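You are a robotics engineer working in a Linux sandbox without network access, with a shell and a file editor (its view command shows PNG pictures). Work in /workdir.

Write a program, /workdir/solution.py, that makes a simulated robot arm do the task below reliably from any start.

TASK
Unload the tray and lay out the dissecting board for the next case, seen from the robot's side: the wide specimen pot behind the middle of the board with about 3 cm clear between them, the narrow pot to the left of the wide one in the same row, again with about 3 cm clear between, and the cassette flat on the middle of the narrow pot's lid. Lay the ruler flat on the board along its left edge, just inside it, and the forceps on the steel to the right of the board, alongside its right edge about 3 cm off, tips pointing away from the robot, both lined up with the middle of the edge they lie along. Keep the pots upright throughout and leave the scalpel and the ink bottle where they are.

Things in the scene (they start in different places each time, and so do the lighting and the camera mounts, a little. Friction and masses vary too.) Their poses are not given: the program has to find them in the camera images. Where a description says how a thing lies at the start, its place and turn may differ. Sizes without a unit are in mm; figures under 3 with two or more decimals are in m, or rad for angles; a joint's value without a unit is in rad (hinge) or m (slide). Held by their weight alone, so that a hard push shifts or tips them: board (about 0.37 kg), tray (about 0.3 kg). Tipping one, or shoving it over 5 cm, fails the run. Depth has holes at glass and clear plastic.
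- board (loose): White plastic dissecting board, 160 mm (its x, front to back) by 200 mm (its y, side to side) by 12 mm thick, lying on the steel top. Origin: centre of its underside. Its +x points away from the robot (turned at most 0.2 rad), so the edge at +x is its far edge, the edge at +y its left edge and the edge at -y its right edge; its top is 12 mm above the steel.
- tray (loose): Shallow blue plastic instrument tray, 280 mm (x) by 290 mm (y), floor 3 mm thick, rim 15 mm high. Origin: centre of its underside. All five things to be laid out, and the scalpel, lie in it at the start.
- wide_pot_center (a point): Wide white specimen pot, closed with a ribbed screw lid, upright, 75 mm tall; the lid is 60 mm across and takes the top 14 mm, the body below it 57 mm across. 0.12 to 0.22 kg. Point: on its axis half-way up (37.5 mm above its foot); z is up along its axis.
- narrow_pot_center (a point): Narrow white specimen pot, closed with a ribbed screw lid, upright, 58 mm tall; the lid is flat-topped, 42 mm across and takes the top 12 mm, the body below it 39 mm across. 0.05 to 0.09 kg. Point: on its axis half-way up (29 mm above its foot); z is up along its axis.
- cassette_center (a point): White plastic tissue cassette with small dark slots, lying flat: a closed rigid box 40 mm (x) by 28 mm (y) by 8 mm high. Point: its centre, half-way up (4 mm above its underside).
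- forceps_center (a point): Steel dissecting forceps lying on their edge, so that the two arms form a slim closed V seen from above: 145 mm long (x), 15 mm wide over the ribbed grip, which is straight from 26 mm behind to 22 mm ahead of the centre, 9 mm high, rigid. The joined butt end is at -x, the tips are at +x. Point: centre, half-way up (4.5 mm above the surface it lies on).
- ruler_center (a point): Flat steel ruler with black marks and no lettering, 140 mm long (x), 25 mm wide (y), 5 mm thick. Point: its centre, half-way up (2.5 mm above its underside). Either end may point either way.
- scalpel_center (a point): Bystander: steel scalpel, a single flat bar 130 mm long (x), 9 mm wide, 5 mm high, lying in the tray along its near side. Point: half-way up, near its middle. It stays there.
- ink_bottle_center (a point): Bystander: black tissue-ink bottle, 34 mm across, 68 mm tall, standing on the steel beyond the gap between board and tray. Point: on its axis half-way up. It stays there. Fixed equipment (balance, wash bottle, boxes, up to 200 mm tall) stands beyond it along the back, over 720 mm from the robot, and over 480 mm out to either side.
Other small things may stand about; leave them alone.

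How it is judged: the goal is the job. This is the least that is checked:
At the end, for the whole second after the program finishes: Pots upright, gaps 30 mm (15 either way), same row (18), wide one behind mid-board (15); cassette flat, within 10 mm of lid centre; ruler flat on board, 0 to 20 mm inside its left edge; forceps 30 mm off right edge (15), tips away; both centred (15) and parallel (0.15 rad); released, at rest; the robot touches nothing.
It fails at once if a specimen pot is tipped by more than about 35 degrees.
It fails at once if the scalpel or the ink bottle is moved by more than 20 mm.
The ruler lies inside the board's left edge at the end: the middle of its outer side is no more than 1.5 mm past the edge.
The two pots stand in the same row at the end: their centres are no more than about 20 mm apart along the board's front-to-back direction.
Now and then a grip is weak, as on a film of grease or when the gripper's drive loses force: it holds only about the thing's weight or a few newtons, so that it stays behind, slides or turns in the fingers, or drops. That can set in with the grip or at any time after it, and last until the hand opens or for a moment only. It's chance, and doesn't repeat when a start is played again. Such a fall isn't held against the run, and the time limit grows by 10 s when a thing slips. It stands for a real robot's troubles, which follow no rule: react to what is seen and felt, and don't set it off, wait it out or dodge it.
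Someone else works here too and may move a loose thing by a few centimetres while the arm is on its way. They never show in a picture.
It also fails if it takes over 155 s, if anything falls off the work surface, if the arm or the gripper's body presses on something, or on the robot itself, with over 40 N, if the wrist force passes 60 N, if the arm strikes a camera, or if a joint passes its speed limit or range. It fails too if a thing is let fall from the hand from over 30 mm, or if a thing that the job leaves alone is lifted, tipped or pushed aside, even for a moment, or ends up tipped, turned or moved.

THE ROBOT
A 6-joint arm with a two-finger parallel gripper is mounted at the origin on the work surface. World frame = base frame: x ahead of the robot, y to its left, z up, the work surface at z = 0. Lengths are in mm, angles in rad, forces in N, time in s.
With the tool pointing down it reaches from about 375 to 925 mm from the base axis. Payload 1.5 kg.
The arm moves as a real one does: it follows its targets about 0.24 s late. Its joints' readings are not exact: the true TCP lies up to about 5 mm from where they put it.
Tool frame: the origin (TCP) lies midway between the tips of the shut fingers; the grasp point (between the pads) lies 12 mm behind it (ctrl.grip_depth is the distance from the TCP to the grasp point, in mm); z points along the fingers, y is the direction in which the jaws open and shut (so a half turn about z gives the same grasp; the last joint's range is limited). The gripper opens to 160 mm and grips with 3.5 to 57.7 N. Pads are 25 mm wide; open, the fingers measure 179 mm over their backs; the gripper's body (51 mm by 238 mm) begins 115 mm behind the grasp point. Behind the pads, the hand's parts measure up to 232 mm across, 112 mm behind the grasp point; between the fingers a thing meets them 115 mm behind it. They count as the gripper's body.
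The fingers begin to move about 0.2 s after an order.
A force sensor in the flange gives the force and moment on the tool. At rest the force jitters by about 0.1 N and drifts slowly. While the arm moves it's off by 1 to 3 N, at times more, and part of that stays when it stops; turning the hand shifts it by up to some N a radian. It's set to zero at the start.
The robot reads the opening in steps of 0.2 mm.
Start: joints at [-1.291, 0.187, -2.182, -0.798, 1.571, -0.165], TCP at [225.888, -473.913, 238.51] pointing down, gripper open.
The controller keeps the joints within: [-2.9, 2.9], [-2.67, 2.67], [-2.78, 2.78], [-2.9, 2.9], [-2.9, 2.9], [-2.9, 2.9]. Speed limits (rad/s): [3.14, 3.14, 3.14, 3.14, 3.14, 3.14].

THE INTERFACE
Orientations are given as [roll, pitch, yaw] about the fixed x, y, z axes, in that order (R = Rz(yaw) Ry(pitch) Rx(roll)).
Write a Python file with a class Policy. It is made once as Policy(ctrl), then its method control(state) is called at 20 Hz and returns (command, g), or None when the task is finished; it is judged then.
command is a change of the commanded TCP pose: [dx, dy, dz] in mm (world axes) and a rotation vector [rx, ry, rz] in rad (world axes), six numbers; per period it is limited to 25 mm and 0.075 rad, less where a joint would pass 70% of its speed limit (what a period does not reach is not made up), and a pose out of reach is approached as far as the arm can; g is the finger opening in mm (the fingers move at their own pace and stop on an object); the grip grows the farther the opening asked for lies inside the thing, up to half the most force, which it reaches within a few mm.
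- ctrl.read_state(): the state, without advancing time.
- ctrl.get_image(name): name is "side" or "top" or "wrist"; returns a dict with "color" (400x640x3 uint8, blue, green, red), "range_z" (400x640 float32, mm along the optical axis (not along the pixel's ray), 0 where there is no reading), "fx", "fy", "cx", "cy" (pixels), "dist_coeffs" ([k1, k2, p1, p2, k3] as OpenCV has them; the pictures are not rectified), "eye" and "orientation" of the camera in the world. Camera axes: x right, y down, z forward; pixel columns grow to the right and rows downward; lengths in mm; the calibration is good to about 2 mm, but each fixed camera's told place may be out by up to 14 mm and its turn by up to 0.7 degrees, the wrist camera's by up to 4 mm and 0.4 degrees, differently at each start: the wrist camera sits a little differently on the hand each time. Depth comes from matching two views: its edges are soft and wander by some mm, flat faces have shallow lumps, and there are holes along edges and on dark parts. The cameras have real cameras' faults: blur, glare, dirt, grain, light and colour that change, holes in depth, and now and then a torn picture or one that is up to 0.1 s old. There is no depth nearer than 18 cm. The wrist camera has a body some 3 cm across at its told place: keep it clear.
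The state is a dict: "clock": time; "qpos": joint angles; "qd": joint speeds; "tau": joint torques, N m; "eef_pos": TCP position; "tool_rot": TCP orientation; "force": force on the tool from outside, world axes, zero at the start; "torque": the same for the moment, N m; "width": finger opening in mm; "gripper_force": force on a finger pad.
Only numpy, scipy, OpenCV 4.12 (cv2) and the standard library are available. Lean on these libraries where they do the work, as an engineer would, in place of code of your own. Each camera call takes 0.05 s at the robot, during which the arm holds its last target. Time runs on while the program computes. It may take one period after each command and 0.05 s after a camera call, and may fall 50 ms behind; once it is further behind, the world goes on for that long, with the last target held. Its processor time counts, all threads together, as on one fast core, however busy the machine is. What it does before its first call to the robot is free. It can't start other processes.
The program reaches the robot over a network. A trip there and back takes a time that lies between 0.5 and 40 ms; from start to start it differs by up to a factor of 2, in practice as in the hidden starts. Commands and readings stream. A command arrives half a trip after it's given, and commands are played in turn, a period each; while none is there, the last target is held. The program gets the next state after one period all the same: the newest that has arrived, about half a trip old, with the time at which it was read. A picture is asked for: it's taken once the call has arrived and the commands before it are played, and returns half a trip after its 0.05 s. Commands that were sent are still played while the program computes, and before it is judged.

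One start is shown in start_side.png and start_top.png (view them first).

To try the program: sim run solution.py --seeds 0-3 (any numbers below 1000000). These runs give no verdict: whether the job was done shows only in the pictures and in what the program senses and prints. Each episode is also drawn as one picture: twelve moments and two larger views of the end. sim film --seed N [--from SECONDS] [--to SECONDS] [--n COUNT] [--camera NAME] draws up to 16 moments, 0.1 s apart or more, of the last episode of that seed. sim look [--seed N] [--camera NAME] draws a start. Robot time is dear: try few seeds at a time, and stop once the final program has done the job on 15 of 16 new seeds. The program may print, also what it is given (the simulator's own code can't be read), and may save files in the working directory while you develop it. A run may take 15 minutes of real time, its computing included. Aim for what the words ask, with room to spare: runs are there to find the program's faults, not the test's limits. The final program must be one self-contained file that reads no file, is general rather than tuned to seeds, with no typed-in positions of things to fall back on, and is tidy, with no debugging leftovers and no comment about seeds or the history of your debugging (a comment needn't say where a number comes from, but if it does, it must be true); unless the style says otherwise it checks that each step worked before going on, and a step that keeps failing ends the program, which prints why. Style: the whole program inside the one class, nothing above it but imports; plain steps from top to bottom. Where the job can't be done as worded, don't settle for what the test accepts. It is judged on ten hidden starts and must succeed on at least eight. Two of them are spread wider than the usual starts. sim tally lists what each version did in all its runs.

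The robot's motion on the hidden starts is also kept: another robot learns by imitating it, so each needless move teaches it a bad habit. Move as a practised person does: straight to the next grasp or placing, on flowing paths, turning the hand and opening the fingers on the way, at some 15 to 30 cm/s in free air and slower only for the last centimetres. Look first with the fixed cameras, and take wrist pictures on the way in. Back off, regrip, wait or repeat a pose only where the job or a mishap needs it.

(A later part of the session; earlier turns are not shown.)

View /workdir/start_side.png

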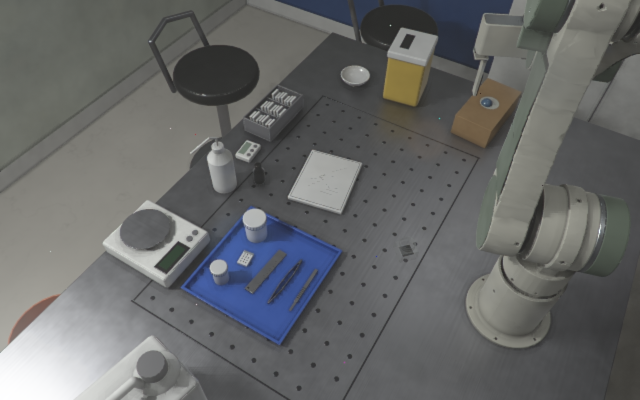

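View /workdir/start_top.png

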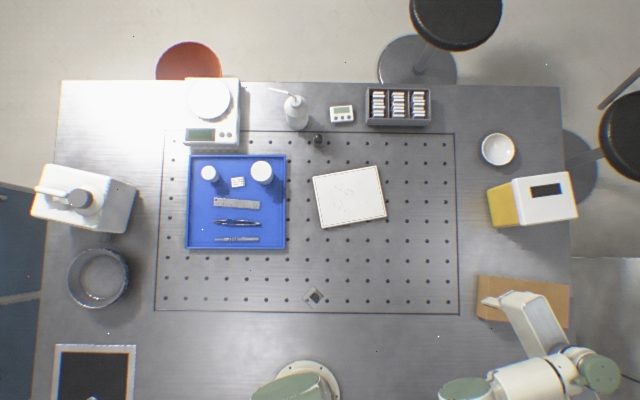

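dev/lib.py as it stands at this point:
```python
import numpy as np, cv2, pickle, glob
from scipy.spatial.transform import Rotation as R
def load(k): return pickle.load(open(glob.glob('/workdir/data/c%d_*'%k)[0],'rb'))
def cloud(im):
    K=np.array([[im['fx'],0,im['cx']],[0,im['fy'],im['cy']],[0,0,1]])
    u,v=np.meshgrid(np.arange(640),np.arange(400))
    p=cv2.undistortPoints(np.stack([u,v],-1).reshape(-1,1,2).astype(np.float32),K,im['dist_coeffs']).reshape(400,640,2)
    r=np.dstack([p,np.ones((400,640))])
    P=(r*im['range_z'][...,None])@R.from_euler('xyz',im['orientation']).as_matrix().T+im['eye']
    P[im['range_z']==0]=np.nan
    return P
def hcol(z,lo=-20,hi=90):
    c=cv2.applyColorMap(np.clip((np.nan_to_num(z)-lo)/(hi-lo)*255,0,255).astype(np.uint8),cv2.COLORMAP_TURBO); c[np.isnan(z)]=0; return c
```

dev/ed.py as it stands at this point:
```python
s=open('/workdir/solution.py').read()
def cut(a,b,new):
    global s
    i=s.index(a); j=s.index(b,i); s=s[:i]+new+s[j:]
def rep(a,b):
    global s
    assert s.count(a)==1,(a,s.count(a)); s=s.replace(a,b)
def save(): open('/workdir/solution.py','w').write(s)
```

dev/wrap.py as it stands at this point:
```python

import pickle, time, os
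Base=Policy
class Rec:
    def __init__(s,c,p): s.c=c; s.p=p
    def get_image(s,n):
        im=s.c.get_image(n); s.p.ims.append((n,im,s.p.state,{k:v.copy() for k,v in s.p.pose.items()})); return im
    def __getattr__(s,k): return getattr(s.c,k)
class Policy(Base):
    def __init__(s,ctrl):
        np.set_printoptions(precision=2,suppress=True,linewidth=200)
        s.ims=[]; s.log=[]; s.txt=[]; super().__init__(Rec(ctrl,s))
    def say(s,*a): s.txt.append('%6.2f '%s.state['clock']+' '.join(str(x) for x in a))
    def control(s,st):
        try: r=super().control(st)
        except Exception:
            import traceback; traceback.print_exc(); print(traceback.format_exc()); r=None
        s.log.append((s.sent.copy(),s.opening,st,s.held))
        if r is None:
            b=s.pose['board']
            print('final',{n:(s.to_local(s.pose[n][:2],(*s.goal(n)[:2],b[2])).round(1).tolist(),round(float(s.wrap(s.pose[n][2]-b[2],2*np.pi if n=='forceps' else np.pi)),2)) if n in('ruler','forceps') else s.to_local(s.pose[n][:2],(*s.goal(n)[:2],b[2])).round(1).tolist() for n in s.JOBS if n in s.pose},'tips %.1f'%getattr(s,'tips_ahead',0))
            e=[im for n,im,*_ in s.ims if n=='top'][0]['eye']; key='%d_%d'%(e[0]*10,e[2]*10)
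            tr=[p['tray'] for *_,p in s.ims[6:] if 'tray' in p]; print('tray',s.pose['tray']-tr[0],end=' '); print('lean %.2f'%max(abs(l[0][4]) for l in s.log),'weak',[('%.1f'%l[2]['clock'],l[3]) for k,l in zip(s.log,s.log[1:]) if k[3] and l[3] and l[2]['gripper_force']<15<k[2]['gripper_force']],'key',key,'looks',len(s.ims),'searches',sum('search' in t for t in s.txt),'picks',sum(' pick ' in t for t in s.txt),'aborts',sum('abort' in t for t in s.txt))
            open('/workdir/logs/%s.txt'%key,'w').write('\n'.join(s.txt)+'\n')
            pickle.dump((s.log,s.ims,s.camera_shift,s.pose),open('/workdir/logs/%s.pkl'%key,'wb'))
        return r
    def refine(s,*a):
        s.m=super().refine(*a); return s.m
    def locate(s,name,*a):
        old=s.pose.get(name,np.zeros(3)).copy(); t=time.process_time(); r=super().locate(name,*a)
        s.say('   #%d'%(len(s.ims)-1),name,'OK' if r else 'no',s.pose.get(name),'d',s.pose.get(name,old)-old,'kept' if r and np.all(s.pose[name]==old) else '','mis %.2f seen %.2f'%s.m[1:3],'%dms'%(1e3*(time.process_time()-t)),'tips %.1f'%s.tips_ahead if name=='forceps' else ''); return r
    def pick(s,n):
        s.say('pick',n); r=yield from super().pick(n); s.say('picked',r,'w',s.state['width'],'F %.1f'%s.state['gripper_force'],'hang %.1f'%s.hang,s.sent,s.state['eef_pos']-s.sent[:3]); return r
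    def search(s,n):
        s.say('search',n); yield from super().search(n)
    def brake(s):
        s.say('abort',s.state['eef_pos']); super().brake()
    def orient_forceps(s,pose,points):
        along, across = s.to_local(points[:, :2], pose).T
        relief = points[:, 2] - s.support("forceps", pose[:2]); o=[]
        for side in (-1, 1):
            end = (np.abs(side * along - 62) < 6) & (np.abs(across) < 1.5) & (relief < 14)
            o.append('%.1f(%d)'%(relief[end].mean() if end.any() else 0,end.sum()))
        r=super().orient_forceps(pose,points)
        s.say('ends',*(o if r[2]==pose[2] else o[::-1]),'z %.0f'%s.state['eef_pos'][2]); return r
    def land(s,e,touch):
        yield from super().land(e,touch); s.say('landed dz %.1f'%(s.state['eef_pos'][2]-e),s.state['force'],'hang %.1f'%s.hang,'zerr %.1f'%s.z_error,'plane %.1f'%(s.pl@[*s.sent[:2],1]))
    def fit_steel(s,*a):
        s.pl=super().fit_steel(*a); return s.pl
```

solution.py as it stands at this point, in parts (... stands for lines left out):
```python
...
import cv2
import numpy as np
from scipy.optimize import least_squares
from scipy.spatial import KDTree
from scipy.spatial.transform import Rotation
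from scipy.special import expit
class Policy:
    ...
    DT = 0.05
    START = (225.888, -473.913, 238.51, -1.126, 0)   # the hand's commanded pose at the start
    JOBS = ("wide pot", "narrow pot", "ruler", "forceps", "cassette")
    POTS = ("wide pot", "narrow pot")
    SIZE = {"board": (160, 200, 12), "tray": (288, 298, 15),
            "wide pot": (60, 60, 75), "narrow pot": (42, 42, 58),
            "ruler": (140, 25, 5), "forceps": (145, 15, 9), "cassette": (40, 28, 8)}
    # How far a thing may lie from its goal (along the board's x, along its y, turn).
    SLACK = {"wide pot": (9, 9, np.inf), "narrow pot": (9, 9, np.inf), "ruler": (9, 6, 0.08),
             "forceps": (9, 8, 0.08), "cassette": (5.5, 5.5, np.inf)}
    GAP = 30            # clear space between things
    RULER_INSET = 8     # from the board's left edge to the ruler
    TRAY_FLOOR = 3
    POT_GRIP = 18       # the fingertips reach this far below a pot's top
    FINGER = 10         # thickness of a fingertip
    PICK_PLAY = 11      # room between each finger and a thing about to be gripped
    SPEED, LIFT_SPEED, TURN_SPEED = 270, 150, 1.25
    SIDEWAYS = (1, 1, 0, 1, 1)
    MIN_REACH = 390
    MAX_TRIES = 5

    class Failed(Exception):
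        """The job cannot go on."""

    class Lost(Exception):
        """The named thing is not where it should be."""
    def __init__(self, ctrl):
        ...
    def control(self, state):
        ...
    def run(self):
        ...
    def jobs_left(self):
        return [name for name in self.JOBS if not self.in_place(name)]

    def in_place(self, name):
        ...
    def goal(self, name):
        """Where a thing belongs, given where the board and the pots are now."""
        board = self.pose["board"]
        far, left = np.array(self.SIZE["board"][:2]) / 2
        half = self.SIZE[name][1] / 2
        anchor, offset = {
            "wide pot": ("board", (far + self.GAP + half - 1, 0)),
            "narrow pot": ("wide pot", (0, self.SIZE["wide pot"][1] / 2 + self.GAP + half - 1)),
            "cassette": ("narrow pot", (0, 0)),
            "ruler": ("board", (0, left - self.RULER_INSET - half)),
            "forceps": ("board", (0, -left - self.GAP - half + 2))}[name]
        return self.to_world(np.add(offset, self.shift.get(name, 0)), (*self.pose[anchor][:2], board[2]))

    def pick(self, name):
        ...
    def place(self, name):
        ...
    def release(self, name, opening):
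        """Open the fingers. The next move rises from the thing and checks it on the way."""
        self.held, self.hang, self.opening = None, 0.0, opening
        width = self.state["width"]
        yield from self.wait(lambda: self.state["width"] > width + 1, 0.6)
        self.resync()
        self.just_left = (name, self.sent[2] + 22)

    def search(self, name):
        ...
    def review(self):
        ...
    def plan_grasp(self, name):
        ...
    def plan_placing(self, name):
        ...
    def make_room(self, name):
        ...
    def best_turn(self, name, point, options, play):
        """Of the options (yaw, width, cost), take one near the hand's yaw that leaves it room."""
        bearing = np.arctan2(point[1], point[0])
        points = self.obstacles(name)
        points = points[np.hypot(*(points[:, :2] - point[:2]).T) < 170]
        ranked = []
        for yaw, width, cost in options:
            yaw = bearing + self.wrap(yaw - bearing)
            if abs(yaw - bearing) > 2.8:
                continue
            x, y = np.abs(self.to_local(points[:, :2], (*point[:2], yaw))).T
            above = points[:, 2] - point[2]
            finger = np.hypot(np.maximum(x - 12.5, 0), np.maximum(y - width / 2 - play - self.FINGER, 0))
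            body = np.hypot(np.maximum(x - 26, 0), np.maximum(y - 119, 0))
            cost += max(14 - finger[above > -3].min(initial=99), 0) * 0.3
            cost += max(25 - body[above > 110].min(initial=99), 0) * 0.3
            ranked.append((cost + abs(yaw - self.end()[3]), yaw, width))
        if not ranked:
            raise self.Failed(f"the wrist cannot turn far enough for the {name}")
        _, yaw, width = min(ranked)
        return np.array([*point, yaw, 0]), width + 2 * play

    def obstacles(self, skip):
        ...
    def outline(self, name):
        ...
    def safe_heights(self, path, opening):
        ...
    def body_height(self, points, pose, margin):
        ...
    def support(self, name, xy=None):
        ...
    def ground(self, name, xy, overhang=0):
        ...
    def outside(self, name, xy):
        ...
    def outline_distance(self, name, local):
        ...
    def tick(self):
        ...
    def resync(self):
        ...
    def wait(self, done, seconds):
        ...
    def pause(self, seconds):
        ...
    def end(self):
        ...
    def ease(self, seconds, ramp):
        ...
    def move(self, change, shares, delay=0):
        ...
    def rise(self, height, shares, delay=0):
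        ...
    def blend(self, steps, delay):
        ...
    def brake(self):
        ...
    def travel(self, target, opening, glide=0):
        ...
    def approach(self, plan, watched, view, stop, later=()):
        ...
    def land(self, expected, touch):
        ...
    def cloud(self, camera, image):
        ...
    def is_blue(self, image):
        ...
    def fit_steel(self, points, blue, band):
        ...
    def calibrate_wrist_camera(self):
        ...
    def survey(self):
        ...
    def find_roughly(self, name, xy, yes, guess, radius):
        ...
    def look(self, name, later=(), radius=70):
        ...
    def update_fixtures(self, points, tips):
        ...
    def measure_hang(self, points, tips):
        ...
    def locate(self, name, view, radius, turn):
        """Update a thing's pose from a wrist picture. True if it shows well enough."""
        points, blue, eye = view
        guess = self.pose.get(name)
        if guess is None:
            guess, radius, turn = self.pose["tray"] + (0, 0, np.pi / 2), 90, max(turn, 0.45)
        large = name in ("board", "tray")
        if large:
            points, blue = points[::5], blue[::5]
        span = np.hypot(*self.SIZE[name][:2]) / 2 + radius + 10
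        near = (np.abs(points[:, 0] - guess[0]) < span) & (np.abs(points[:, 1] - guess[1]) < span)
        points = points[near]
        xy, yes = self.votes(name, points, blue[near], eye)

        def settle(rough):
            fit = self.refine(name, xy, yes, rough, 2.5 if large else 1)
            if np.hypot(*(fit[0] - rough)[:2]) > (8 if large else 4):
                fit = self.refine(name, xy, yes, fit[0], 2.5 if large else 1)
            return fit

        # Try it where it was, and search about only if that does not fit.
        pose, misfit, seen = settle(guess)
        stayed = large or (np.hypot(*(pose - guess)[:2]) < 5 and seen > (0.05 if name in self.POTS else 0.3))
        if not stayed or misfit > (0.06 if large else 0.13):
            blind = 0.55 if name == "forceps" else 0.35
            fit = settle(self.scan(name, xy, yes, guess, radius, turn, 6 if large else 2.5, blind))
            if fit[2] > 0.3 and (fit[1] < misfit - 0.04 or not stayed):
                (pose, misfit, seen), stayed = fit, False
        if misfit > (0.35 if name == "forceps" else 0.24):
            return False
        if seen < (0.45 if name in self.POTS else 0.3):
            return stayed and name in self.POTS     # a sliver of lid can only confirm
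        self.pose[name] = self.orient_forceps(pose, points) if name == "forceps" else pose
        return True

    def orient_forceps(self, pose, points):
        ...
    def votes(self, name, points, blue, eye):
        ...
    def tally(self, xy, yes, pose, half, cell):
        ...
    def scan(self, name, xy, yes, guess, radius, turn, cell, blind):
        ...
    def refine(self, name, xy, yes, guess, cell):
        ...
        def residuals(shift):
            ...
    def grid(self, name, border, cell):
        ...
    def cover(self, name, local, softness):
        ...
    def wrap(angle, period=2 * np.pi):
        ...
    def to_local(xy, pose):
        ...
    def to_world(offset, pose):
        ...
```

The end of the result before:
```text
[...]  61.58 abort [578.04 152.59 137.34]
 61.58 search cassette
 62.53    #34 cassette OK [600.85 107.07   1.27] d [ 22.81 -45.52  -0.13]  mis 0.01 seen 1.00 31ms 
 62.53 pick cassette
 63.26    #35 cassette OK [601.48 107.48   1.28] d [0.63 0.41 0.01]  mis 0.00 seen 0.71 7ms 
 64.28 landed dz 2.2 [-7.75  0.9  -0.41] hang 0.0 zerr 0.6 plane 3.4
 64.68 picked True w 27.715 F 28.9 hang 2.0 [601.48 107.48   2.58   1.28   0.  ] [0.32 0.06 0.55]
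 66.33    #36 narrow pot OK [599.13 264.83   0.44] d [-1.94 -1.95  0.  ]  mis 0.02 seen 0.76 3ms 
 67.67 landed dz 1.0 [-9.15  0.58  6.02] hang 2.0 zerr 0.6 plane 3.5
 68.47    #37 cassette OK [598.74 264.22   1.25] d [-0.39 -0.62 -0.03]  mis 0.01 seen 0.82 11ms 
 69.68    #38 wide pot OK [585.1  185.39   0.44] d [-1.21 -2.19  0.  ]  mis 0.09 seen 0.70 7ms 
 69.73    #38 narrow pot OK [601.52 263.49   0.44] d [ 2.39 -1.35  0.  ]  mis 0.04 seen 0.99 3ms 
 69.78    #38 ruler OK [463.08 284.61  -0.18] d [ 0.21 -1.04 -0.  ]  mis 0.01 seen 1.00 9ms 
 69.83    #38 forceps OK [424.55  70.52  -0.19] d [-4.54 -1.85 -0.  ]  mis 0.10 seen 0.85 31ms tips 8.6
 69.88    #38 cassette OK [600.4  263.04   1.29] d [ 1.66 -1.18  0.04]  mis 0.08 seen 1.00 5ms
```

```bash
cd /workdir; cat > dev/t10.py <<'E'
from lib import *
for f in sorted(glob.glob('/workdir/old/*.pkl')):
    log,ims,sh,fin=pickle.load(open(f,'rb'))
    q=np.array([l[2]['qpos'] for l in log]); P=np.array([l[2]['eef_pos'] for l in log]); y=np.array([l[2]['tool_rot'][2] for l in log]); r=np.hypot(P[:,0],P[:,1])
    off=r*np.sin(np.arctan2(P[:,1],P[:,0])-q[:,0]); e=(q[:,0]-y-q[:,5]+np.pi)%(2*np.pi)-np.pi
    fy=[p['forceps'][2] for *_,p in ims if 'forceps' in p]
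    print(f[-14:],'off %.1f..%.1f'%(off.min(),off.max()),'e %.3f'%abs(e).max(),'rmin %.0f'%r.min(),q.min(0).round(2),q.max(0).round(2),'%.2f'%fy[0])
E
python3 dev/t10.py
```

```text
3833_11918.pkl off 86.1..87.0 e 0.000 rmin 392 [-1.29  0.03 -2.67 -1.92  1.57 -1.22] [ 0.4   0.9  -1.98 -0.79  1.57  1.73] 1.52
3862_12070.pkl off 61.2..86.6 e 0.007 rmin 392 [-1.29  0.02 -2.72 -1.84  1.48 -1.23] [ 0.51  0.98 -1.88 -0.79  1.57  2.23] 1.67
3904_12045.pkl off 86.0..86.8 e 0.000 rmin 519 [-1.29  0.19 -2.31 -1.59  1.57 -1.82] [ 0.28  0.95 -1.58 -0.77  1.57  1.23] 1.48
3938_12201.pkl off 86.1..86.6 e 0.000 rmin 385 [-1.29  0.19 -2.75 -2.19  1.57 -2.4 ] [ 0.54  1.05 -1.99 -0.79  1.57  1.51] 1.40
3948_12124.pkl off 86.1..86.6 e 0.000 rmin 436 [-1.29  0.11 -2.5  -1.67  1.57 -1.32] [ 0.35  0.91 -1.67 -0.79  1.57  1.68] 1.56
4021_11956.pkl off 85.8..87.4 e 0.000 rmin 391 [-1.29  0.03 -2.73 -1.93  1.57 -1.03] [ 0.58  0.92 -2.05 -0.79  1.57  2.12] 1.46
4030_12176.pkl off 86.0..86.7 e 0.000 rmin 490 [-1.29  0.19 -2.43 -1.58  1.57 -2.23] [ 0.49  0.98 -1.45 -0.7   1.57  1.49] 1.61
4045_12228.pkl off 86.1..86.8 e 0.000 rmin 490 [-1.29  0.19 -2.43 -1.6   1.57 -1.99] [ 0.44  0.95 -1.53 -0.75  1.57  1.46] 1.36
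4055_11993.pkl off 86.1..86.6 e 0.000 rmin 413 [-1.29  0.07 -2.56 -1.67  1.57 -1.02] [ 0.36  0.88 -1.81 -0.79  1.57  2.06] 1.31
4066_12149.pkl off 26.1..86.7 e 0.029 rmin 416 [-1.29  0.06 -2.55 -1.8   1.35 -1.46] [ 0.44  1.05 -1.67 -0.79  1.57  1.68] 1.80
4145_11916.pkl off 85.7..88.8 e 0.000 rmin 416 [-1.29  0.18 -2.65 -2.03  1.57 -2.41] [ 0.25  0.98 -2.   -0.79  1.58  1.28] 1.66
4176_12198.pkl off 77.2..86.6 e 0.001 rmin 390 [-1.29  0.06 -2.75 -2.11  1.54 -1.18] [ 0.53  0.98 -2.07 -0.79  1.57  2.36] 1.55
4212_12079.pkl off 63.6..86.6 e 0.004 rmin 432 [-1.29  0.1  -2.51 -1.51  1.49 -1.33] [ 0.39  0.99 -1.58 -0.75  1.57  1.95] 1.68
4215_12100.pkl off 86.1..86.7 e 0.000 rmin 423 [-1.29  0.19 -2.64 -1.74  1.57 -2.07] [ 0.48  0.88 -1.78 -0.79  1.57  1.54] 1.36
4246_11981.pkl off 86.1..86.6 e 0.000 rmin 475 [-1.29  0.19 -2.47 -1.72  1.57 -2.3 ] [ 0.36  0.94 -1.56 -0.77  1.57  1.52] 1.72
4254_12036.pkl off 86.1..86.7 e 0.000 rmin 445 [-1.29  0.19 -2.57 -1.79  1.57 -2.28] [ 0.25  0.89 -1.88 -0.79  1.57  1.31] 1.58
4262_12192.pkl off 86.1..86.6 e 0.000 rmin 425 [-1.29  0.09 -2.53 -1.57  1.57 -1.21] [ 0.37  0.89 -1.77 -0.79  1.57  1.89] 1.48
4287_12171.pkl off 86.1..86.8 e 0.000 rmin 486 [-1.29  0.19 -2.44 -1.69  1.57 -2.15] [ 0.4   0.93 -1.6  -0.79  1.57  1.42] 1.66
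```

```bash
cd /workdir/dev; python3 - <<'E'
from ed import *
rep("POT_GRIP = 18 ","POT_GRIP = 24 ")
rep("self.sent[2] + 22)","self.sent[2] + self.POT_GRIP + 3)")
rep("    MIN_REACH = 390\n","    MIN_REACH = 400     # paths keep this far from the base's axis\n    ARM_OFFSET = 86.4   # the hand sits this far to the left of the plane the arm swings in\n    WRIST_RANGE = 2.85\n")
rep('''        bearing = np.arctan2(point[1], point[0])
''','''        heading = np.arctan2(point[1], point[0]) - np.arcsin(self.ARM_OFFSET / np.hypot(*point[:2]))
''')
rep('''            yaw = bearing + self.wrap(yaw - bearing)
            if abs(yaw - bearing) > 2.8:
                continue
''','''            # A little past the wrist's range will do: the closing fingers square the thing up.
            wrist = self.wrap(yaw - heading)
            short = max(abs(wrist) - self.WRIST_RANGE, 0)
            if short > (0.05 if self.held else 0.3):
                continue
            yaw, cost = heading + wrist - np.sign(wrist) * short, cost + 10 * short
''')
rep('''        return [name for name in self.JOBS if not self.in_place(name)]
''','''        jobs = [name for name in self.JOBS if not self.in_place(name)]
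        if jobs[:2] == list(self.POTS) and self.outside("narrow pot", self.goal("wide pot")[:2]) < 42:
            jobs[:2] = jobs[1::-1]      # the narrow pot stands in the wide one's way
        return jobs
''')
rep('''        return self.to_world(np.add(offset, self.shift.get(name, 0)), (*self.pose[anchor][:2], board[2]))
''','''        origin = self.goal(anchor) if anchor == "wide pot" and not self.in_place(anchor) else self.pose[anchor]
        return self.to_world(np.add(offset, self.shift.get(name, 0)), (*origin[:2], board[2]))
''')
rep("np.pi / 2), 90, max(turn","np.pi / 2), 80, max(turn")
rep('(0.35 if name == "forceps" else 0.24)','0.26')
save()
E
cat > inj2.py <<'E'

B2=Policy
class Policy(B2):
    off=True
    def goal(s,n):
        b=s.pose['board']
        if s.off: s.pose['board']=b+(6,-26 if n!='ruler' else -26,0.0)
        g=Base.goal(s,n) if not(s.off and n=='narrow pot') else None
        s.pose['board']=b
        return g if g is not None else Base.goal(s,n)
    def review(s):
        s.off=False; yield from super().review()
    def locate(s,name,view,*a):
        if name=='forceps' and name not in s.pose:
            r=super().locate(name,view,*a)
            if r: s.pose[name]=s.pose[name]-(0,0,np.pi); s.tips_ahead=0
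            return r
        return super().locate(name,view,*a)
E
cd ..; sed -i 's/pickle.dump((s.log,s.ims,/pickle.dump((s.log,s.ims[:4]+s.ims[4:][-28:],/' dev/wrap.py; rm logs/*;  cat solution.py dev/wrap.py dev/inj2.py > dev/inject.py; sim run dev/inject.py --seeds 24-25; cat solution.py
```

```text
seed 24: ran (64.51 s, 0.12 s of it while the program computed)
  peaks (forces smoothed over 0.04 s; joint_speed as a share of its limit): {'wrist_N': 12.17, 'joint_speed': 0.54}; upsets: ['board was moved 35 mm at 1.8 s']
  printed:
    The board is laid out.
    final {'wide pot': [0.7, 1.4], 'narrow pot': [0.2, 1.3], 'ruler': ([-1.1, 1.1], -0.01), 'forceps': ([-1.1, -0.2], -0.0), 'cassette': [-1.6, -1.3]} tips 14.0
    tray [1.98 0.72 0.  ] lean 0.00 weak [] key 4095_11997 looks 36 searches 0 picks 9 aborts 1
seed 25: ran (72.13 s, 0.12 s of it while the program computed)
  peaks (forces smoothed over 0.04 s; joint_speed as a share of its limit): {'wrist_N': 8.92, 'joint_speed': 0.53}
  printed:
    The board is laid out.
    final {'wide pot': [-2.2, 1.9], 'narrow pot': [-2.1, -0.4], 'ruler': ([-2.3, 2.3], -0.01), 'forceps': ([0.0, 0.0], 0.01), 'cassette': [1.7, -0.7]} tips 6.3
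    tray [-1.33 -0.66  0.  ] lean 0.00 weak [] key 3964_12101 looks 40 searches 1 picks 9 aborts 1
seed 24 drawn, picture: /workdir/pics/film_52_24.png
seed 25 drawn, picture: /workdir/pics/film_52_25.png
2 run
"""Unload the instrument tray and lay out the dissecting board."""
import cv2
import numpy as np
from scipy.optimize import least_squares
from scipy.spatial import KDTree
from scipy.spatial.transform import Rotation
from scipy.special import expit


class Policy:
    """The job is one generator, run(), which yields a command each period.

    Things have poses (x, y, yaw), the hand has poses (x, y, z, yaw, lean).
    It points straight down unless it must lean to its left or right to clear tall equipment.
    Lengths are in mm, angles in rad.
    """

    DT = 0.05
    START = (225.888, -473.913, 238.51, -1.126, 0)   # the hand's commanded pose at the start
    JOBS = ("wide pot", "narrow pot", "ruler", "forceps", "cassette")
    POTS = ("wide pot", "narrow pot")
    SIZE = {"board": (160, 200, 12), "tray": (288, 298, 15),
            "wide pot": (60, 60, 75), "narrow pot": (42, 42, 58),
            "ruler": (140, 25, 5), "forceps": (145, 15, 9), "cassette": (40, 28, 8)}
    # How far a thing may lie from its goal (along the board's x, along its y, turn).
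    SLACK = {"wide pot": (9, 9, np.inf), "narrow pot": (9, 9, np.inf), "ruler": (9, 6, 0.08),
             "forceps": (9, 8, 0.08), "cassette": (5.5, 5.5, np.inf)}
    GAP = 30            # clear space between things
    RULER_INSET = 8     # from the board's left edge to the ruler
    TRAY_FLOOR = 3
    POT_GRIP = 24       # the fingertips reach this far below a pot's top
    FINGER = 10         # thickness of a fingertip
    PICK_PLAY = 11      # room between each finger and a thing about to be gripped
    SPEED, LIFT_SPEED, TURN_SPEED = 270, 150, 1.25
    SIDEWAYS = (1, 1, 0, 1, 1)
    MIN_REACH = 400     # paths keep this far from the base's axis
    ARM_OFFSET = 86.4   # the hand sits this far to the left of the plane the arm swings in
    WRIST_RANGE = 2.85
    MAX_TRIES = 5

    class Failed(Exception):
        """The job cannot go on."""

    class Lost(Exception):
        """The named thing is not where it should be."""

    def __init__(self, ctrl):
        cv2.setNumThreads(1)
        self.ctrl = ctrl
        self.state = None
        self.sent = np.array(self.START)    # pose commanded so far
        self.queue = np.zeros((0, 5))       # pose changes still to be sent, one per period
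        self.opening = 160.0
        self.held = None                    # name of the thing in the fingers
        self.held_width = 0.0
        self.held_turn = 0.0                # the hand's yaw less the thing's
        self.hang = 0.0                     # how far its underside is below the fingertips
        self.just_left = None               # (name of the thing last let go, z at which the fingers are clear of it)
        self.z_error = 0.5                  # the arm's z reading when the fingertips are on the steel
        self.camera_shift = np.zeros(3)     # correction of the wrist camera's place, in its own axes
        self.fingertips = np.zeros(3)       # where they are from the wrist camera, in its axes
        self.backlog = []                   # things still to be found in the last picture, one per period
        self.pose = {}                      # where each thing was last seen
        self.shift = {}                     # how far a goal has given way to something standing too near
        self.tips_ahead = 0.0               # evidence that the forceps' yaw points at their tips
        self.fixtures = np.zeros((0, 3))    # points on everything tall that is to be left alone
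        self.rays = {}
        self.script = self.run()

    def control(self, state):
        self.state = state
        try:
            return next(self.script, None)
        except self.Failed as reason:
            print(f"Stopped: {reason}")
            return None

    # ---------------------------------------------------------------- the job

    def run(self):
        self.calibrate_wrist_camera()
        self.survey()
        tries = dict.fromkeys(self.JOBS, 0)
        while self.jobs_left():
            name = self.jobs_left()[0]
            tries[name] += 1
            if tries[name] > self.MAX_TRIES:
                raise self.Failed(f"the {name} is not in place after {self.MAX_TRIES} tries")
            try:
                if (yield from self.pick(name)):
                    yield from self.place(name)
                if not self.jobs_left():
                    yield from self.review()
            except self.Lost as lost:
                self.brake()
                yield from self.search(lost.args[0])
                if not self.jobs_left():
                    yield from self.review()
        print("The board is laid out.")

    def jobs_left(self):
        jobs = [name for name in self.JOBS if not self.in_place(name)]
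        if jobs[:2] == list(self.POTS) and self.outside("narrow pot", self.goal("wide pot")[:2]) < 42:
            jobs[:2] = jobs[1::-1]      # the narrow pot stands in the wide one's way
        return jobs

    def in_place(self, name):
        if name not in self.pose:
            return False
        pose, goal = self.pose[name], self.goal(name)
        offset = self.to_local(pose[:2], (*goal[:2], self.pose["board"][2]))
        turn = self.wrap(pose[2] - goal[2], 2 * np.pi if name == "forceps" else np.pi)
        return bool(np.all(np.abs([*offset, turn]) <= self.SLACK[name]))

    def goal(self, name):
        """Where a thing belongs, given where the board and the pots are now."""
        board = self.pose["board"]
        far, left = np.array(self.SIZE["board"][:2]) / 2
        half = self.SIZE[name][1] / 2
        anchor, offset = {
            "wide pot": ("board", (far + self.GAP + half - 1, 0)),
            "narrow pot": ("wide pot", (0, self.SIZE["wide pot"][1] / 2 + self.GAP + half - 1)),
            "cassette": ("narrow pot", (0, 0)),
            "ruler": ("board", (0, left - self.RULER_INSET - half)),
            "forceps": ("board", (0, -left - self.GAP - half + 2))}[name]
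        origin = self.goal(anchor) if anchor == "wide pot" and not self.in_place(anchor) else self.pose[anchor]
        return self.to_world(np.add(offset, self.shift.get(name, 0)), (*origin[:2], board[2]))

    def pick(self, name):
        """Go to a thing and grip it. True if it is held."""
        if name not in self.pose:
            yield from self.search(name)
        pot = name in self.POTS
        others = [other for other in self.jobs_left() if other != name]
        heights = (self.POT_GRIP + 42, self.POT_GRIP + 14) if pot else (58, 26)
        yield from self.approach(lambda: self.plan_grasp(name), name, *heights, later=others)
        if self.in_place(name):
            return False
        grasp, opening = self.plan_grasp(name)
        if name == "ruler":     # so thin that the fingertips must feel for the surface
            yield from self.land(grasp[2], touch=True)
        else:
            yield from self.land(grasp[2] + 2, touch=False)

        width = opening - 2 * self.PICK_PLAY
        self.opening = width - 10
        yield from self.wait(lambda: self.state["width"] < width - 6 or (
            self.state["gripper_force"] > 12 and self.state["width"] < width + 4), 0.8)
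        self.resync()
        if abs(self.state["width"] - width) > 4:
            print(f"Missed the {name}.")
            yield from self.release(name, opening)
            raise self.Lost(name)
        self.held, self.held_width = name, self.state["width"]
        self.hang = self.sent[2] - self.z_error - self.support(name)
        self.held_turn = self.sent[3] - self.pose[name][2]
        self.held_turn -= self.wrap(self.held_turn, np.pi / 2)
        return True

    def place(self, name):
        """Carry the held thing to its goal and set it down."""
        landmark = {"narrow pot": "wide pot", "cassette": "narrow pot"}.get(name, "board")
        cassette_rides = name == "narrow pot" and self.support("cassette") > self.SIZE[name][2] - 1
        heights = (40, 20) if name in self.POTS else (76, 52) if name == "cassette" else (52, 22)
        for _ in range(3):
            yield from self.approach(lambda: self.plan_placing(name), landmark, *heights)
            height = self.plan_placing(name)[0][2]
            yield from self.land(height, touch=True)
            if self.end()[2] < height + self.POT_GRIP + 3:
                break
            self.rise(25, self.ease(0.2, 5))
        else:
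            raise self.Failed(f"something is in the way of the {name}")
        if np.hypot(*self.shift.get(name, (0, 0))) > 3:
            print(f"Too little room for the {name}: it is set {np.hypot(*self.shift[name]):.0f} mm off its place.")

        self.pose[name] = np.array([*self.sent[:2], self.sent[3] - self.held_turn])
        if cassette_rides:
            self.pose["cassette"][:2] = self.sent[:2]
        leaning = abs(self.sent[4]) > 0.01
        self.rise(4 * abs(self.sent[4]), [1])       # the lower finger dips as it opens
        yield from self.release(name, self.held_width + (7 if leaning else 10 if name == "forceps" else 14))

    def release(self, name, opening):
        """Open the fingers. The next move rises from the thing and checks it on the way."""
        self.held, self.hang, self.opening = None, 0.0, opening
        width = self.state["width"]
        yield from self.wait(lambda: self.state["width"] > width + 1, 0.6)
        self.resync()
        self.just_left = (name, self.sent[2] + self.POT_GRIP + 3)

    def search(self, name):
        """Look for a thing from higher up, over the place where it is thought to be."""
        spot = self.pose.get(name, self.pose["tray"])
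        self.just_left = self.just_left and (None, self.just_left[1])
        for height, radius in ((125, 100), (200, 160), (290, 260)):
            yield from self.travel([*spot[:2], height, self.end()[3], 0], 130)
            yield from self.pause(len(self.queue) * self.DT + 0.1)
            if self.look(name, radius=radius):
                return
        raise self.Failed(f"cannot find the {name}")

    def review(self):
        """Draw back above the board and check the whole layout."""
        spot = self.to_world((30, 0), self.pose["board"])
        yield from self.travel([*spot[:2], 210, self.end()[3], 0], 160)
        yield from self.pause(len(self.queue) * self.DT + 0.25)
        before = dict(self.pose)
        self.look("board", later=self.JOBS)
        yield from self.wait(lambda: not self.backlog, 1)
        for name, pose in before.items():       # close-up pictures are the more exact, unless it has moved
            if np.hypot(*(self.pose[name] - pose)[:2]) < 10 and abs(self.pose[name][2] - pose[2]) < 0.1:
                self.pose[name] = pose

    # ---------------------------------------------------------------- planning

    def plan_grasp(self, name):
        """The hand's pose and opening for gripping a thing."""
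        x, y, yaw = self.pose[name]
        length, width, height = self.SIZE[name]
        z = self.support(name) + self.z_error
        if name in self.POTS:
            z += height - self.POT_GRIP
            options = [(turn, width, 0) for turn in self.end()[3] + np.arange(-6, 7) * np.pi / 12]
        elif name == "cassette":
            options = [(yaw + k * np.pi / 2, (width, length)[k % 2], k % 2) for k in range(4)]
        elif name == "ruler":
            options = [(yaw, width, 0), (yaw + np.pi, width, 0)]
        else:
            options = [(yaw, width, 0), (yaw + np.pi, width, 20)]
        return self.best_turn(name, (x, y, z), options, self.PICK_PLAY)

    def plan_placing(self, name):
        """The hand's pose and opening for setting the held thing down at its goal."""
        self.make_room(name)
        x, y, yaw = self.goal(name)
        z = self.support(name, (x, y)) + self.z_error + self.hang
        if name in (*self.POTS, "cassette"):
            turns = self.end()[3] + np.arange(-6, 7) * np.pi / 12
            return self.best_turn(name, (x, y, z), [(turn, self.held_width, 0) for turn in turns], 7)

        # The yaw is given, so the hand leans if its body would meet something tall.
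        pose, opening = self.best_turn(name, (x, y, z), [(yaw + self.held_turn * (name == "forceps"), self.held_width, 0)], 7)
        tall = self.fixtures[self.fixtures[:, 2] > 90]
        for lean in sorted(np.linspace(-0.6, 0.6, 21), key=abs):
            dip = (self.held_width / 2 + self.FINGER) * np.sin(abs(lean))
            leaning = pose + (0, 0, max(dip - self.hang, 0), 0, lean)
            if self.body_height(tall, leaning, 24) < leaning[2]:
                return leaning, opening
        raise self.Failed(f"there is no room for the hand to lay down the {name}")

    def make_room(self, name):
        """Shift a goal by the least that keeps the thing off the fixtures and the tray, within about a centimetre."""
        # Circles (x, y, radius) to keep free. The wide pot leaves most of the room the narrow one needs.
        circles = {"wide pot": [(0, 0, 37), (0, 80, 23)], "narrow pot": [(0, 0, 28)],
                   "forceps": [(70, 0, 10), (-70, 0, 10), (35, 0, 13), (-35, 0, 13), (0, -7.5, 19)]}.get(name)
        if circles is None:
            return
        circles = np.array(circles)
        self.shift[name] = np.zeros(2)
        points = self.to_local(np.vstack([self.fixtures, self.outline("tray")])[:, :2], self.goal(name))
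        shifts = np.indices((13, 9)).reshape(2, -1).T * 2.0 - (12, 8)
        room = KDTree(points).query(shifts[:, None] + circles[:, :2], distance_upper_bound=40)[0]
        lack = np.maximum(circles[:, 2] - room, 0)
        self.shift[name] = shifts[np.argmin(shifts ** 2 @ (1, 3) + 12 * (lack ** 2).sum(axis=1))]

    def best_turn(self, name, point, options, play):
        """Of the options (yaw, width, cost), take one near the hand's yaw that leaves it room."""
        heading = np.arctan2(point[1], point[0]) - np.arcsin(self.ARM_OFFSET / np.hypot(*point[:2]))
< truncated lines 285-569 >
...on"]).inv()
        self.fingertips = to_camera.apply(self.state["eef_pos"] - image["eye"])
        inner, front = [], []
        for side in (-1, 1):
            finger = (np.abs(side * y - self.state["width"] / 2) < 15) & (np.abs(z + 15) < 8)
            pad = finger & (np.abs(x) < 7)
            if pad.sum() < 15:
                return
            inner.append(np.median(y[pad]))
            front.extend(x[finger & (side * (y - inner[-1]) > 2.5)])
        error = np.clip([np.median(front) - 12.5 if front else 0, np.mean(inner), 0], -6, 6)
        self.camera_shift = -(to_camera * hand).apply(error)

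    def survey(self):
        """Find the things roughly, and everything that stands about, with the top camera."""
        images = [self.ctrl.get_image("top") for _ in range(3)]
        depth = np.sort([image["range_z"] for image in images], axis=0)[1]
        image = dict(images[-1], range_z=cv2.medianBlur(depth, 3))
        holes = image["range_z"] == 0
        image["range_z"] = np.where(holes, 1, image["range_z"])
        points = self.cloud("top", image)
        eye = np.array(image["eye"])
        points[holes] = eye + (points[holes] - eye) * (eye[2] / (eye[2] - points[holes][:, 2:]))
        area = (np.abs(points[..., 0] - 550) < 350) & (np.abs(points[..., 1]) < 620) & (points[..., 2] < 220)
        blue = np.sum([self.is_blue(each) for each in images], axis=0) >= 2
        red = np.median([each["color"][..., 2][area] for each in images], axis=0)
        points, blue, holes = points[area], blue[area], holes[area]

        # Level the camera by the steel top.
        a, b, c = self.fit_steel(points[~holes][::10], blue[~holes][::10], 5)
        tilt = Rotation.from_rotvec([-b, a, 0])
        points = tilt.apply(points - eye) + eye - (0, 0, a * eye[0] + b * eye[1] + c)
        xy, z = points[:, :2], points[:, 2]

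        self.find_roughly("tray", xy, blue, np.array([470.0, 0, 0]), 400)
        clear = ~holes & (z < 24) & (self.outside("tray", xy) > 0)
        self.find_roughly("board", xy[clear], z[clear] > self.SIZE["board"][2] / 2, np.array([470.0, 0, 0]), 400)
        free = ~holes & (self.outside("tray", xy) < 10)
        for name in self.POTS:
            self.find_roughly(name, xy[free], z[free] > self.SIZE[name][2] - 12, self.pose["tray"], 150)
            free &= self.outside(name, xy) > 4

        # The flat things are too thin for this camera's depth, but stand out against the blue.
        floor = (self.outside("tray", points[:, :2]) < -8) & (points[:, 2] < 22)
        pale = red > 1.3 * np.median(red[floor]) + 15
        for name in ("ruler", "cassette"):
            self.pose[name] = self.scan(name, points[floor, :2], pale[floor], self.pose["tray"], 140, np.pi / 2, 4, 0.6)
            floor &= self.outside(name, points[:, :2]) > 3

        # Holes in the depth may be glass of unknown height.
        points[holes, 2] = 45
        own_hand = (np.hypot(*(points[:, :2] - self.sent[:2]).T) < 170) & (points[:, 2] > 120)
        points = points[(points[:, 2] > 24) & ~own_hand & (self.outside("tray", points[:, :2]) > 5)
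                        & (self.outside("board", points[:, :2]) > 5)]
        points = points[np.argsort(-points[:, 2])]
        first = np.unique(np.round(points[:, :2] / 10) @ (1000, 1), return_index=True)[1]
        self.fixtures = points[first] + (0, 0, 8)

    def find_roughly(self, name, xy, yes, guess, radius):
        rough = self.scan(name, xy, yes, guess, radius, 0.3, 4 if name in self.POTS else 10, 0.6)
        self.pose[name], misfit, seen = self.refine(name, xy, yes, rough, 3)
        if misfit > 0.6 or seen < 0.2:
            raise self.Failed(f"the top camera does not show the {name}")

    def look(self, name, later=(), radius=70):
        """Take a wrist picture and update the things in it. True if the named one was seen."""
        self.backlog = []
        image = self.ctrl.get_image("wrist")
        valid = image["range_z"] > 0
        points, blue = self.cloud("wrist", image)[valid], self.is_blue(image)[valid]
        tips = image["eye"] + Rotation.from_euler("xyz", image["orientation"]).apply(self.fingertips)
        if self.held in self.POTS:
            self.measure_hang(points, tips)
        plane = self.fit_steel(points[::60], blue[::60], 2.5)
        if plane is None:
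            return False
        points[:, 2] -= points[:, 0] * plane[0] + points[:, 1] * plane[1] + plane[2]
        view = (points, blue, np.array(image["eye"]))
        for base, near in (("tray", 45), ("board", 70)):
            if base != name and self.outside(base, tips[:2]) < near:
                self.locate(base, view, 50, 0.2)
        self.backlog = [(other, view, 45, 0.25) for other in later]
        seen = (self.locate(name, view, radius, 0.25)
                or (name not in ("board", *self.POTS) and self.locate(name, view, radius, np.pi / 2)))
        if self.held in ("forceps", *self.POTS):
            self.update_fixtures(points[::3], tips)
        return seen

    def update_fixtures(self, points, tips):
        """Replace what the top camera showed of low things around the hand by what the wrist camera shows."""
        along, across = np.abs(self.to_local(points[:, :2], (*tips[:2], self.state["tool_rot"][2]))).T
        length, width, _ = self.SIZE[self.held]
        load = (along < length / 2 + 20) & (across < width / 2 + 30) & (points[:, 2] > tips[2] - self.hang - 20)
        points = points[~load & (np.hypot(along, across) < 170)]
        key = (1000, 1)
        cells, first, count = np.unique(np.round(points[:, :2] / 4) @ key, return_index=True, return_counts=True)
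        stale = np.isin(np.round(self.fixtures[:, :2] / 4) @ key, cells[count > 2]) & (self.fixtures[:, 2] < 100)
        fresh = points[first[count > 2]]
        fresh = fresh[fresh[:, 2] > 24]
        for pot in self.POTS:
            fresh = fresh[(self.outside(pot, fresh[:, :2]) > 10) | (pot == self.held)]
        self.fixtures = np.vstack([self.fixtures[~stale], fresh])

    def measure_hang(self, points, tips):
        """See by its lid whether the held pot has slid down between the fingers."""
        lid = points[(points[:, 2] > tips[2] - 4) & (points[:, 2] < tips[2] + self.POT_GRIP + 6)] - tips
        lid = lid[np.hypot(*lid[:, :2].T) < 18]
        if len(lid) > 200:
            hang = self.SIZE[self.held][2] - np.median(lid[:, 2])
            if hang > self.hang + 4.5:
                self.hang = hang

    def locate(self, name, view, radius, turn):
        """Update a thing's pose from a wrist picture. True if it shows well enough."""
        points, blue, eye = view
        guess = self.pose.get(name)
        if guess is None:
            guess, radius, turn = self.pose["tray"] + (0, 0, np.pi / 2), 80, max(turn, 0.45)
        large = name in ("board", "tray")
        if large:
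            points, blue = points[::5], blue[::5]
        span = np.hypot(*self.SIZE[name][:2]) / 2 + radius + 10
        near = (np.abs(points[:, 0] - guess[0]) < span) & (np.abs(points[:, 1] - guess[1]) < span)
        points = points[near]
        xy, yes = self.votes(name, points, blue[near], eye)

        def settle(rough):
            fit = self.refine(name, xy, yes, rough, 2.5 if large else 1)
            if np.hypot(*(fit[0] - rough)[:2]) > (8 if large else 4):
                fit = self.refine(name, xy, yes, fit[0], 2.5 if large else 1)
            return fit

        # Try it where it was, and search about only if that does not fit.
        pose, misfit, seen = settle(guess)
        stayed = large or (np.hypot(*(pose - guess)[:2]) < 5 and seen > (0.05 if name in self.POTS else 0.3))
        if not stayed or misfit > (0.06 if large else 0.13):
            blind = 0.55 if name == "forceps" else 0.35
            fit = settle(self.scan(name, xy, yes, guess, radius, turn, 6 if large else 2.5, blind))
            if fit[2] > 0.3 and (fit[1] < misfit - 0.04 or not stayed):
                (pose, misfit, seen), stayed = fit, False
        if misfit > 0.26:
            return False
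        if seen < (0.45 if name in self.POTS else 0.3):
            return stayed and name in self.POTS     # a sliver of lid can only confirm
        self.pose[name] = self.orient_forceps(pose, points) if name == "forceps" else pose
        return True

    def orient_forceps(self, pose, points):
        """Turn the pose towards the tips: near its end the butt is solid and stands higher than they do."""
        along, across = self.to_local(points[:, :2], pose).T
        relief = points[:, 2] - self.support("forceps", pose[:2])
        for side in (-1, 1):
            end = (np.abs(side * along - 62) < 6) & (np.abs(across) < 1.5) & (relief < 14)
            if end.sum() > 12:
                self.tips_ahead += side * (6.2 - relief[end].mean()) * min(end.sum() / 60, 1) ** 2
        if self.tips_ahead < 0:
            self.tips_ahead *= -1
            return pose + (0, 0, np.pi)
        return pose

    def votes(self, name, points, blue, eye):
        """Places (x, y) that a picture tells about, and whether each looks like the thing's top."""
        xy, z = points[:, :2], points[:, 2]
        height = self.SIZE[name][2]
        if name == "tray":
            yes = z > self.TRAY_FLOOR / 2
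            tells = blue | ~yes
        elif name == "board":
            tells, yes = z < 24, (z > height / 2) & ~blue
        elif name in self.POTS:
            yes = (z > height - 5) & (z < height + 14)
            tells = yes | (z < 22)
        else:
            on_lid = name == "cassette" and self.support(name) > self.SIZE["board"][2]
            z = z - self.ground(name, xy, overhang=10 * on_lid)
            edges = (np.abs(self.outside("tray", xy) + 3) < 8) | (np.abs(self.outside("board", xy)) < 4)
            tells, yes = (z < 22) & ~edges, z > (height - 2.5 if name == "cassette" else 2.7)

        # A line of sight that reached lower ground also passed freely through the level of the top.
        low = (z < height - 5) if name in self.POTS else tells & ~yes & (z < 2) & (name != "forceps")
        free = xy[low] + (eye[:2] - xy[low]) * ((height - z[low]) / (eye[2] - points[low, 2]))[:, None]
        return np.vstack([xy[tells], free]), np.concatenate([yes[tells], np.zeros(len(free), bool)])

    def tally(self, xy, yes, pose, half, cell):
        """Grid of the shares of (no, yes) votes about a pose, in its axes. Both are 0 where nothing shows."""
        column, row = np.floor(self.to_local(xy, pose) / cell + half + 0.5).astype(int).T
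        columns, rows = 2 * half + 1
        inside = (column >= 0) & (column < columns) & (row >= 0) & (row < rows)
        counts = np.bincount(((row * columns + column) * 2 + yes)[inside], minlength=2 * rows * columns)
        counts = cv2.GaussianBlur(counts.reshape(rows, columns, 2).astype(np.float32), (3, 3), 0.5)
        return counts / np.maximum(counts[..., :1] + counts[..., 1:], 0.15)

    def scan(self, name, xy, yes, guess, radius, turn, cell, blind):
        """Slide and turn a thing's outline over the votes to where the fewest disagree.

        What is out of sight counts as disagreeing by the share blind.
        """
        half, local = self.grid(name, 3 * cell, cell)
        top = self.cover(name, local, cell / 4)
        free = (1 - top) * (self.outline_distance(name, local) < 3 * cell)
        stencil = np.dstack([top * max(free.sum() / top.sum(), 1), free]).astype(np.float32)
        slide = int(radius / cell)
        middle = int(np.hypot(*half)) + slide
        shares = self.tally(xy, yes, guess, np.array([middle, middle]), cell)
        costs = shares + blind * (1 - shares[..., :1] - shares[..., 1:])
        pull = np.hypot(*(np.indices((2 * slide + 1,) * 2) - slide)) * cell * 5e-5
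        step = 3 * cell / np.hypot(*self.SIZE[name][:2])
        count = 0 if name in self.POTS else round(turn / step)
        found = []
        for angle in step * np.arange(-count, count + 1):
            spin = cv2.getRotationMatrix2D((middle, middle), np.degrees(angle), 1)
            spin[:, 2] += half + slide - middle
            turned = cv2.warpAffine(costs, spin, (2 * (half + slide) + 1).tolist(), borderValue=(blind, blind))
            cost, _, spot, _ = cv2.minMaxLoc(cv2.matchTemplate(turned, stencil, cv2.TM_CCORR) / stencil.sum() + pull)
            found.append((cost, angle, spot))
        _, angle, spot = min(found)
        return self.to_world((np.array(spot) - slide) * cell, guess + (0, 0, angle))

    def refine(self, name, xy, yes, guess, cell):
        """Fit a thing's outline closely. Returns the pose, the share that disagrees and the share in sight."""
        half, local = self.grid(name, 7 * cell, cell)
        shares = self.tally(xy, yes, guess, half, cell)
        known = shares.sum(axis=2) > 0.99
        near = known & (np.abs(self.outline_distance(name, local)) < 6 * cell)
        cells, values = local[near], shares[near, 1]
        scale = np.array([1, 1, 0 if name in self.POTS else 2 / self.SIZE[name][0]])

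        def residuals(shift):
            return np.append(self.cover(name, self.to_local(cells, shift * scale), 0.6 * cell) - values, 0.05 * shift)

        shift = least_squares(residuals, np.zeros(3), method="lm", xtol=0.02, ftol=1e-3, max_nfev=40).x * scale
        local = self.to_local(local, shift)
        cover = self.cover(name, local, 0.5 * cell)
        top, free = cover > 0.8, (cover < 0.04) & (self.outline_distance(name, local) < 6 * cell)
        misfit = max(shares[top, 0].sum() / (shares[top].sum() + 1), shares[free, 1].sum() / (shares[free].sum() + 60))
        return self.to_world(shift[:2], guess) + (0, 0, shift[2]), misfit, known[top].mean()

    def grid(self, name, border, cell):
        """Cells over a thing and a border: their count each way from the middle, and their (x, y)."""
        half = np.ceil((np.array(self.SIZE[name][:2]) / 2 + border) / cell).astype(int)
        return half, (np.indices(2 * half + 1).T - half) * float(cell)

    def cover(self, name, local, softness):
        """1 on a thing's top and 0 off it, with soft edges. The forceps are open between their arms."""
        distance = self.outline_distance(name, local)
        if name == "forceps":
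            distance = np.maximum(distance, -distance - 3.4)
        return expit(-distance / softness)

    # ---------------------------------------------------------------- plane geometry

    @staticmethod
    def wrap(angle, period=2 * np.pi):
        return (angle + period / 2) % period - period / 2

    @staticmethod
    def to_local(xy, pose):
        cos, sin = np.cos(pose[2]), np.sin(pose[2])
        x, y = xy[..., 0] - pose[0], xy[..., 1] - pose[1]
        return np.stack([cos * x + sin * y, cos * y - sin * x], axis=-1)

    @staticmethod
    def to_world(offset, pose):
        cos, sin = np.cos(pose[2]), np.sin(pose[2])
        return np.array([pose[0] + cos * offset[0] - sin * offset[1],
                         pose[1] + sin * offset[0] + cos * offset[1], pose[2]])
```

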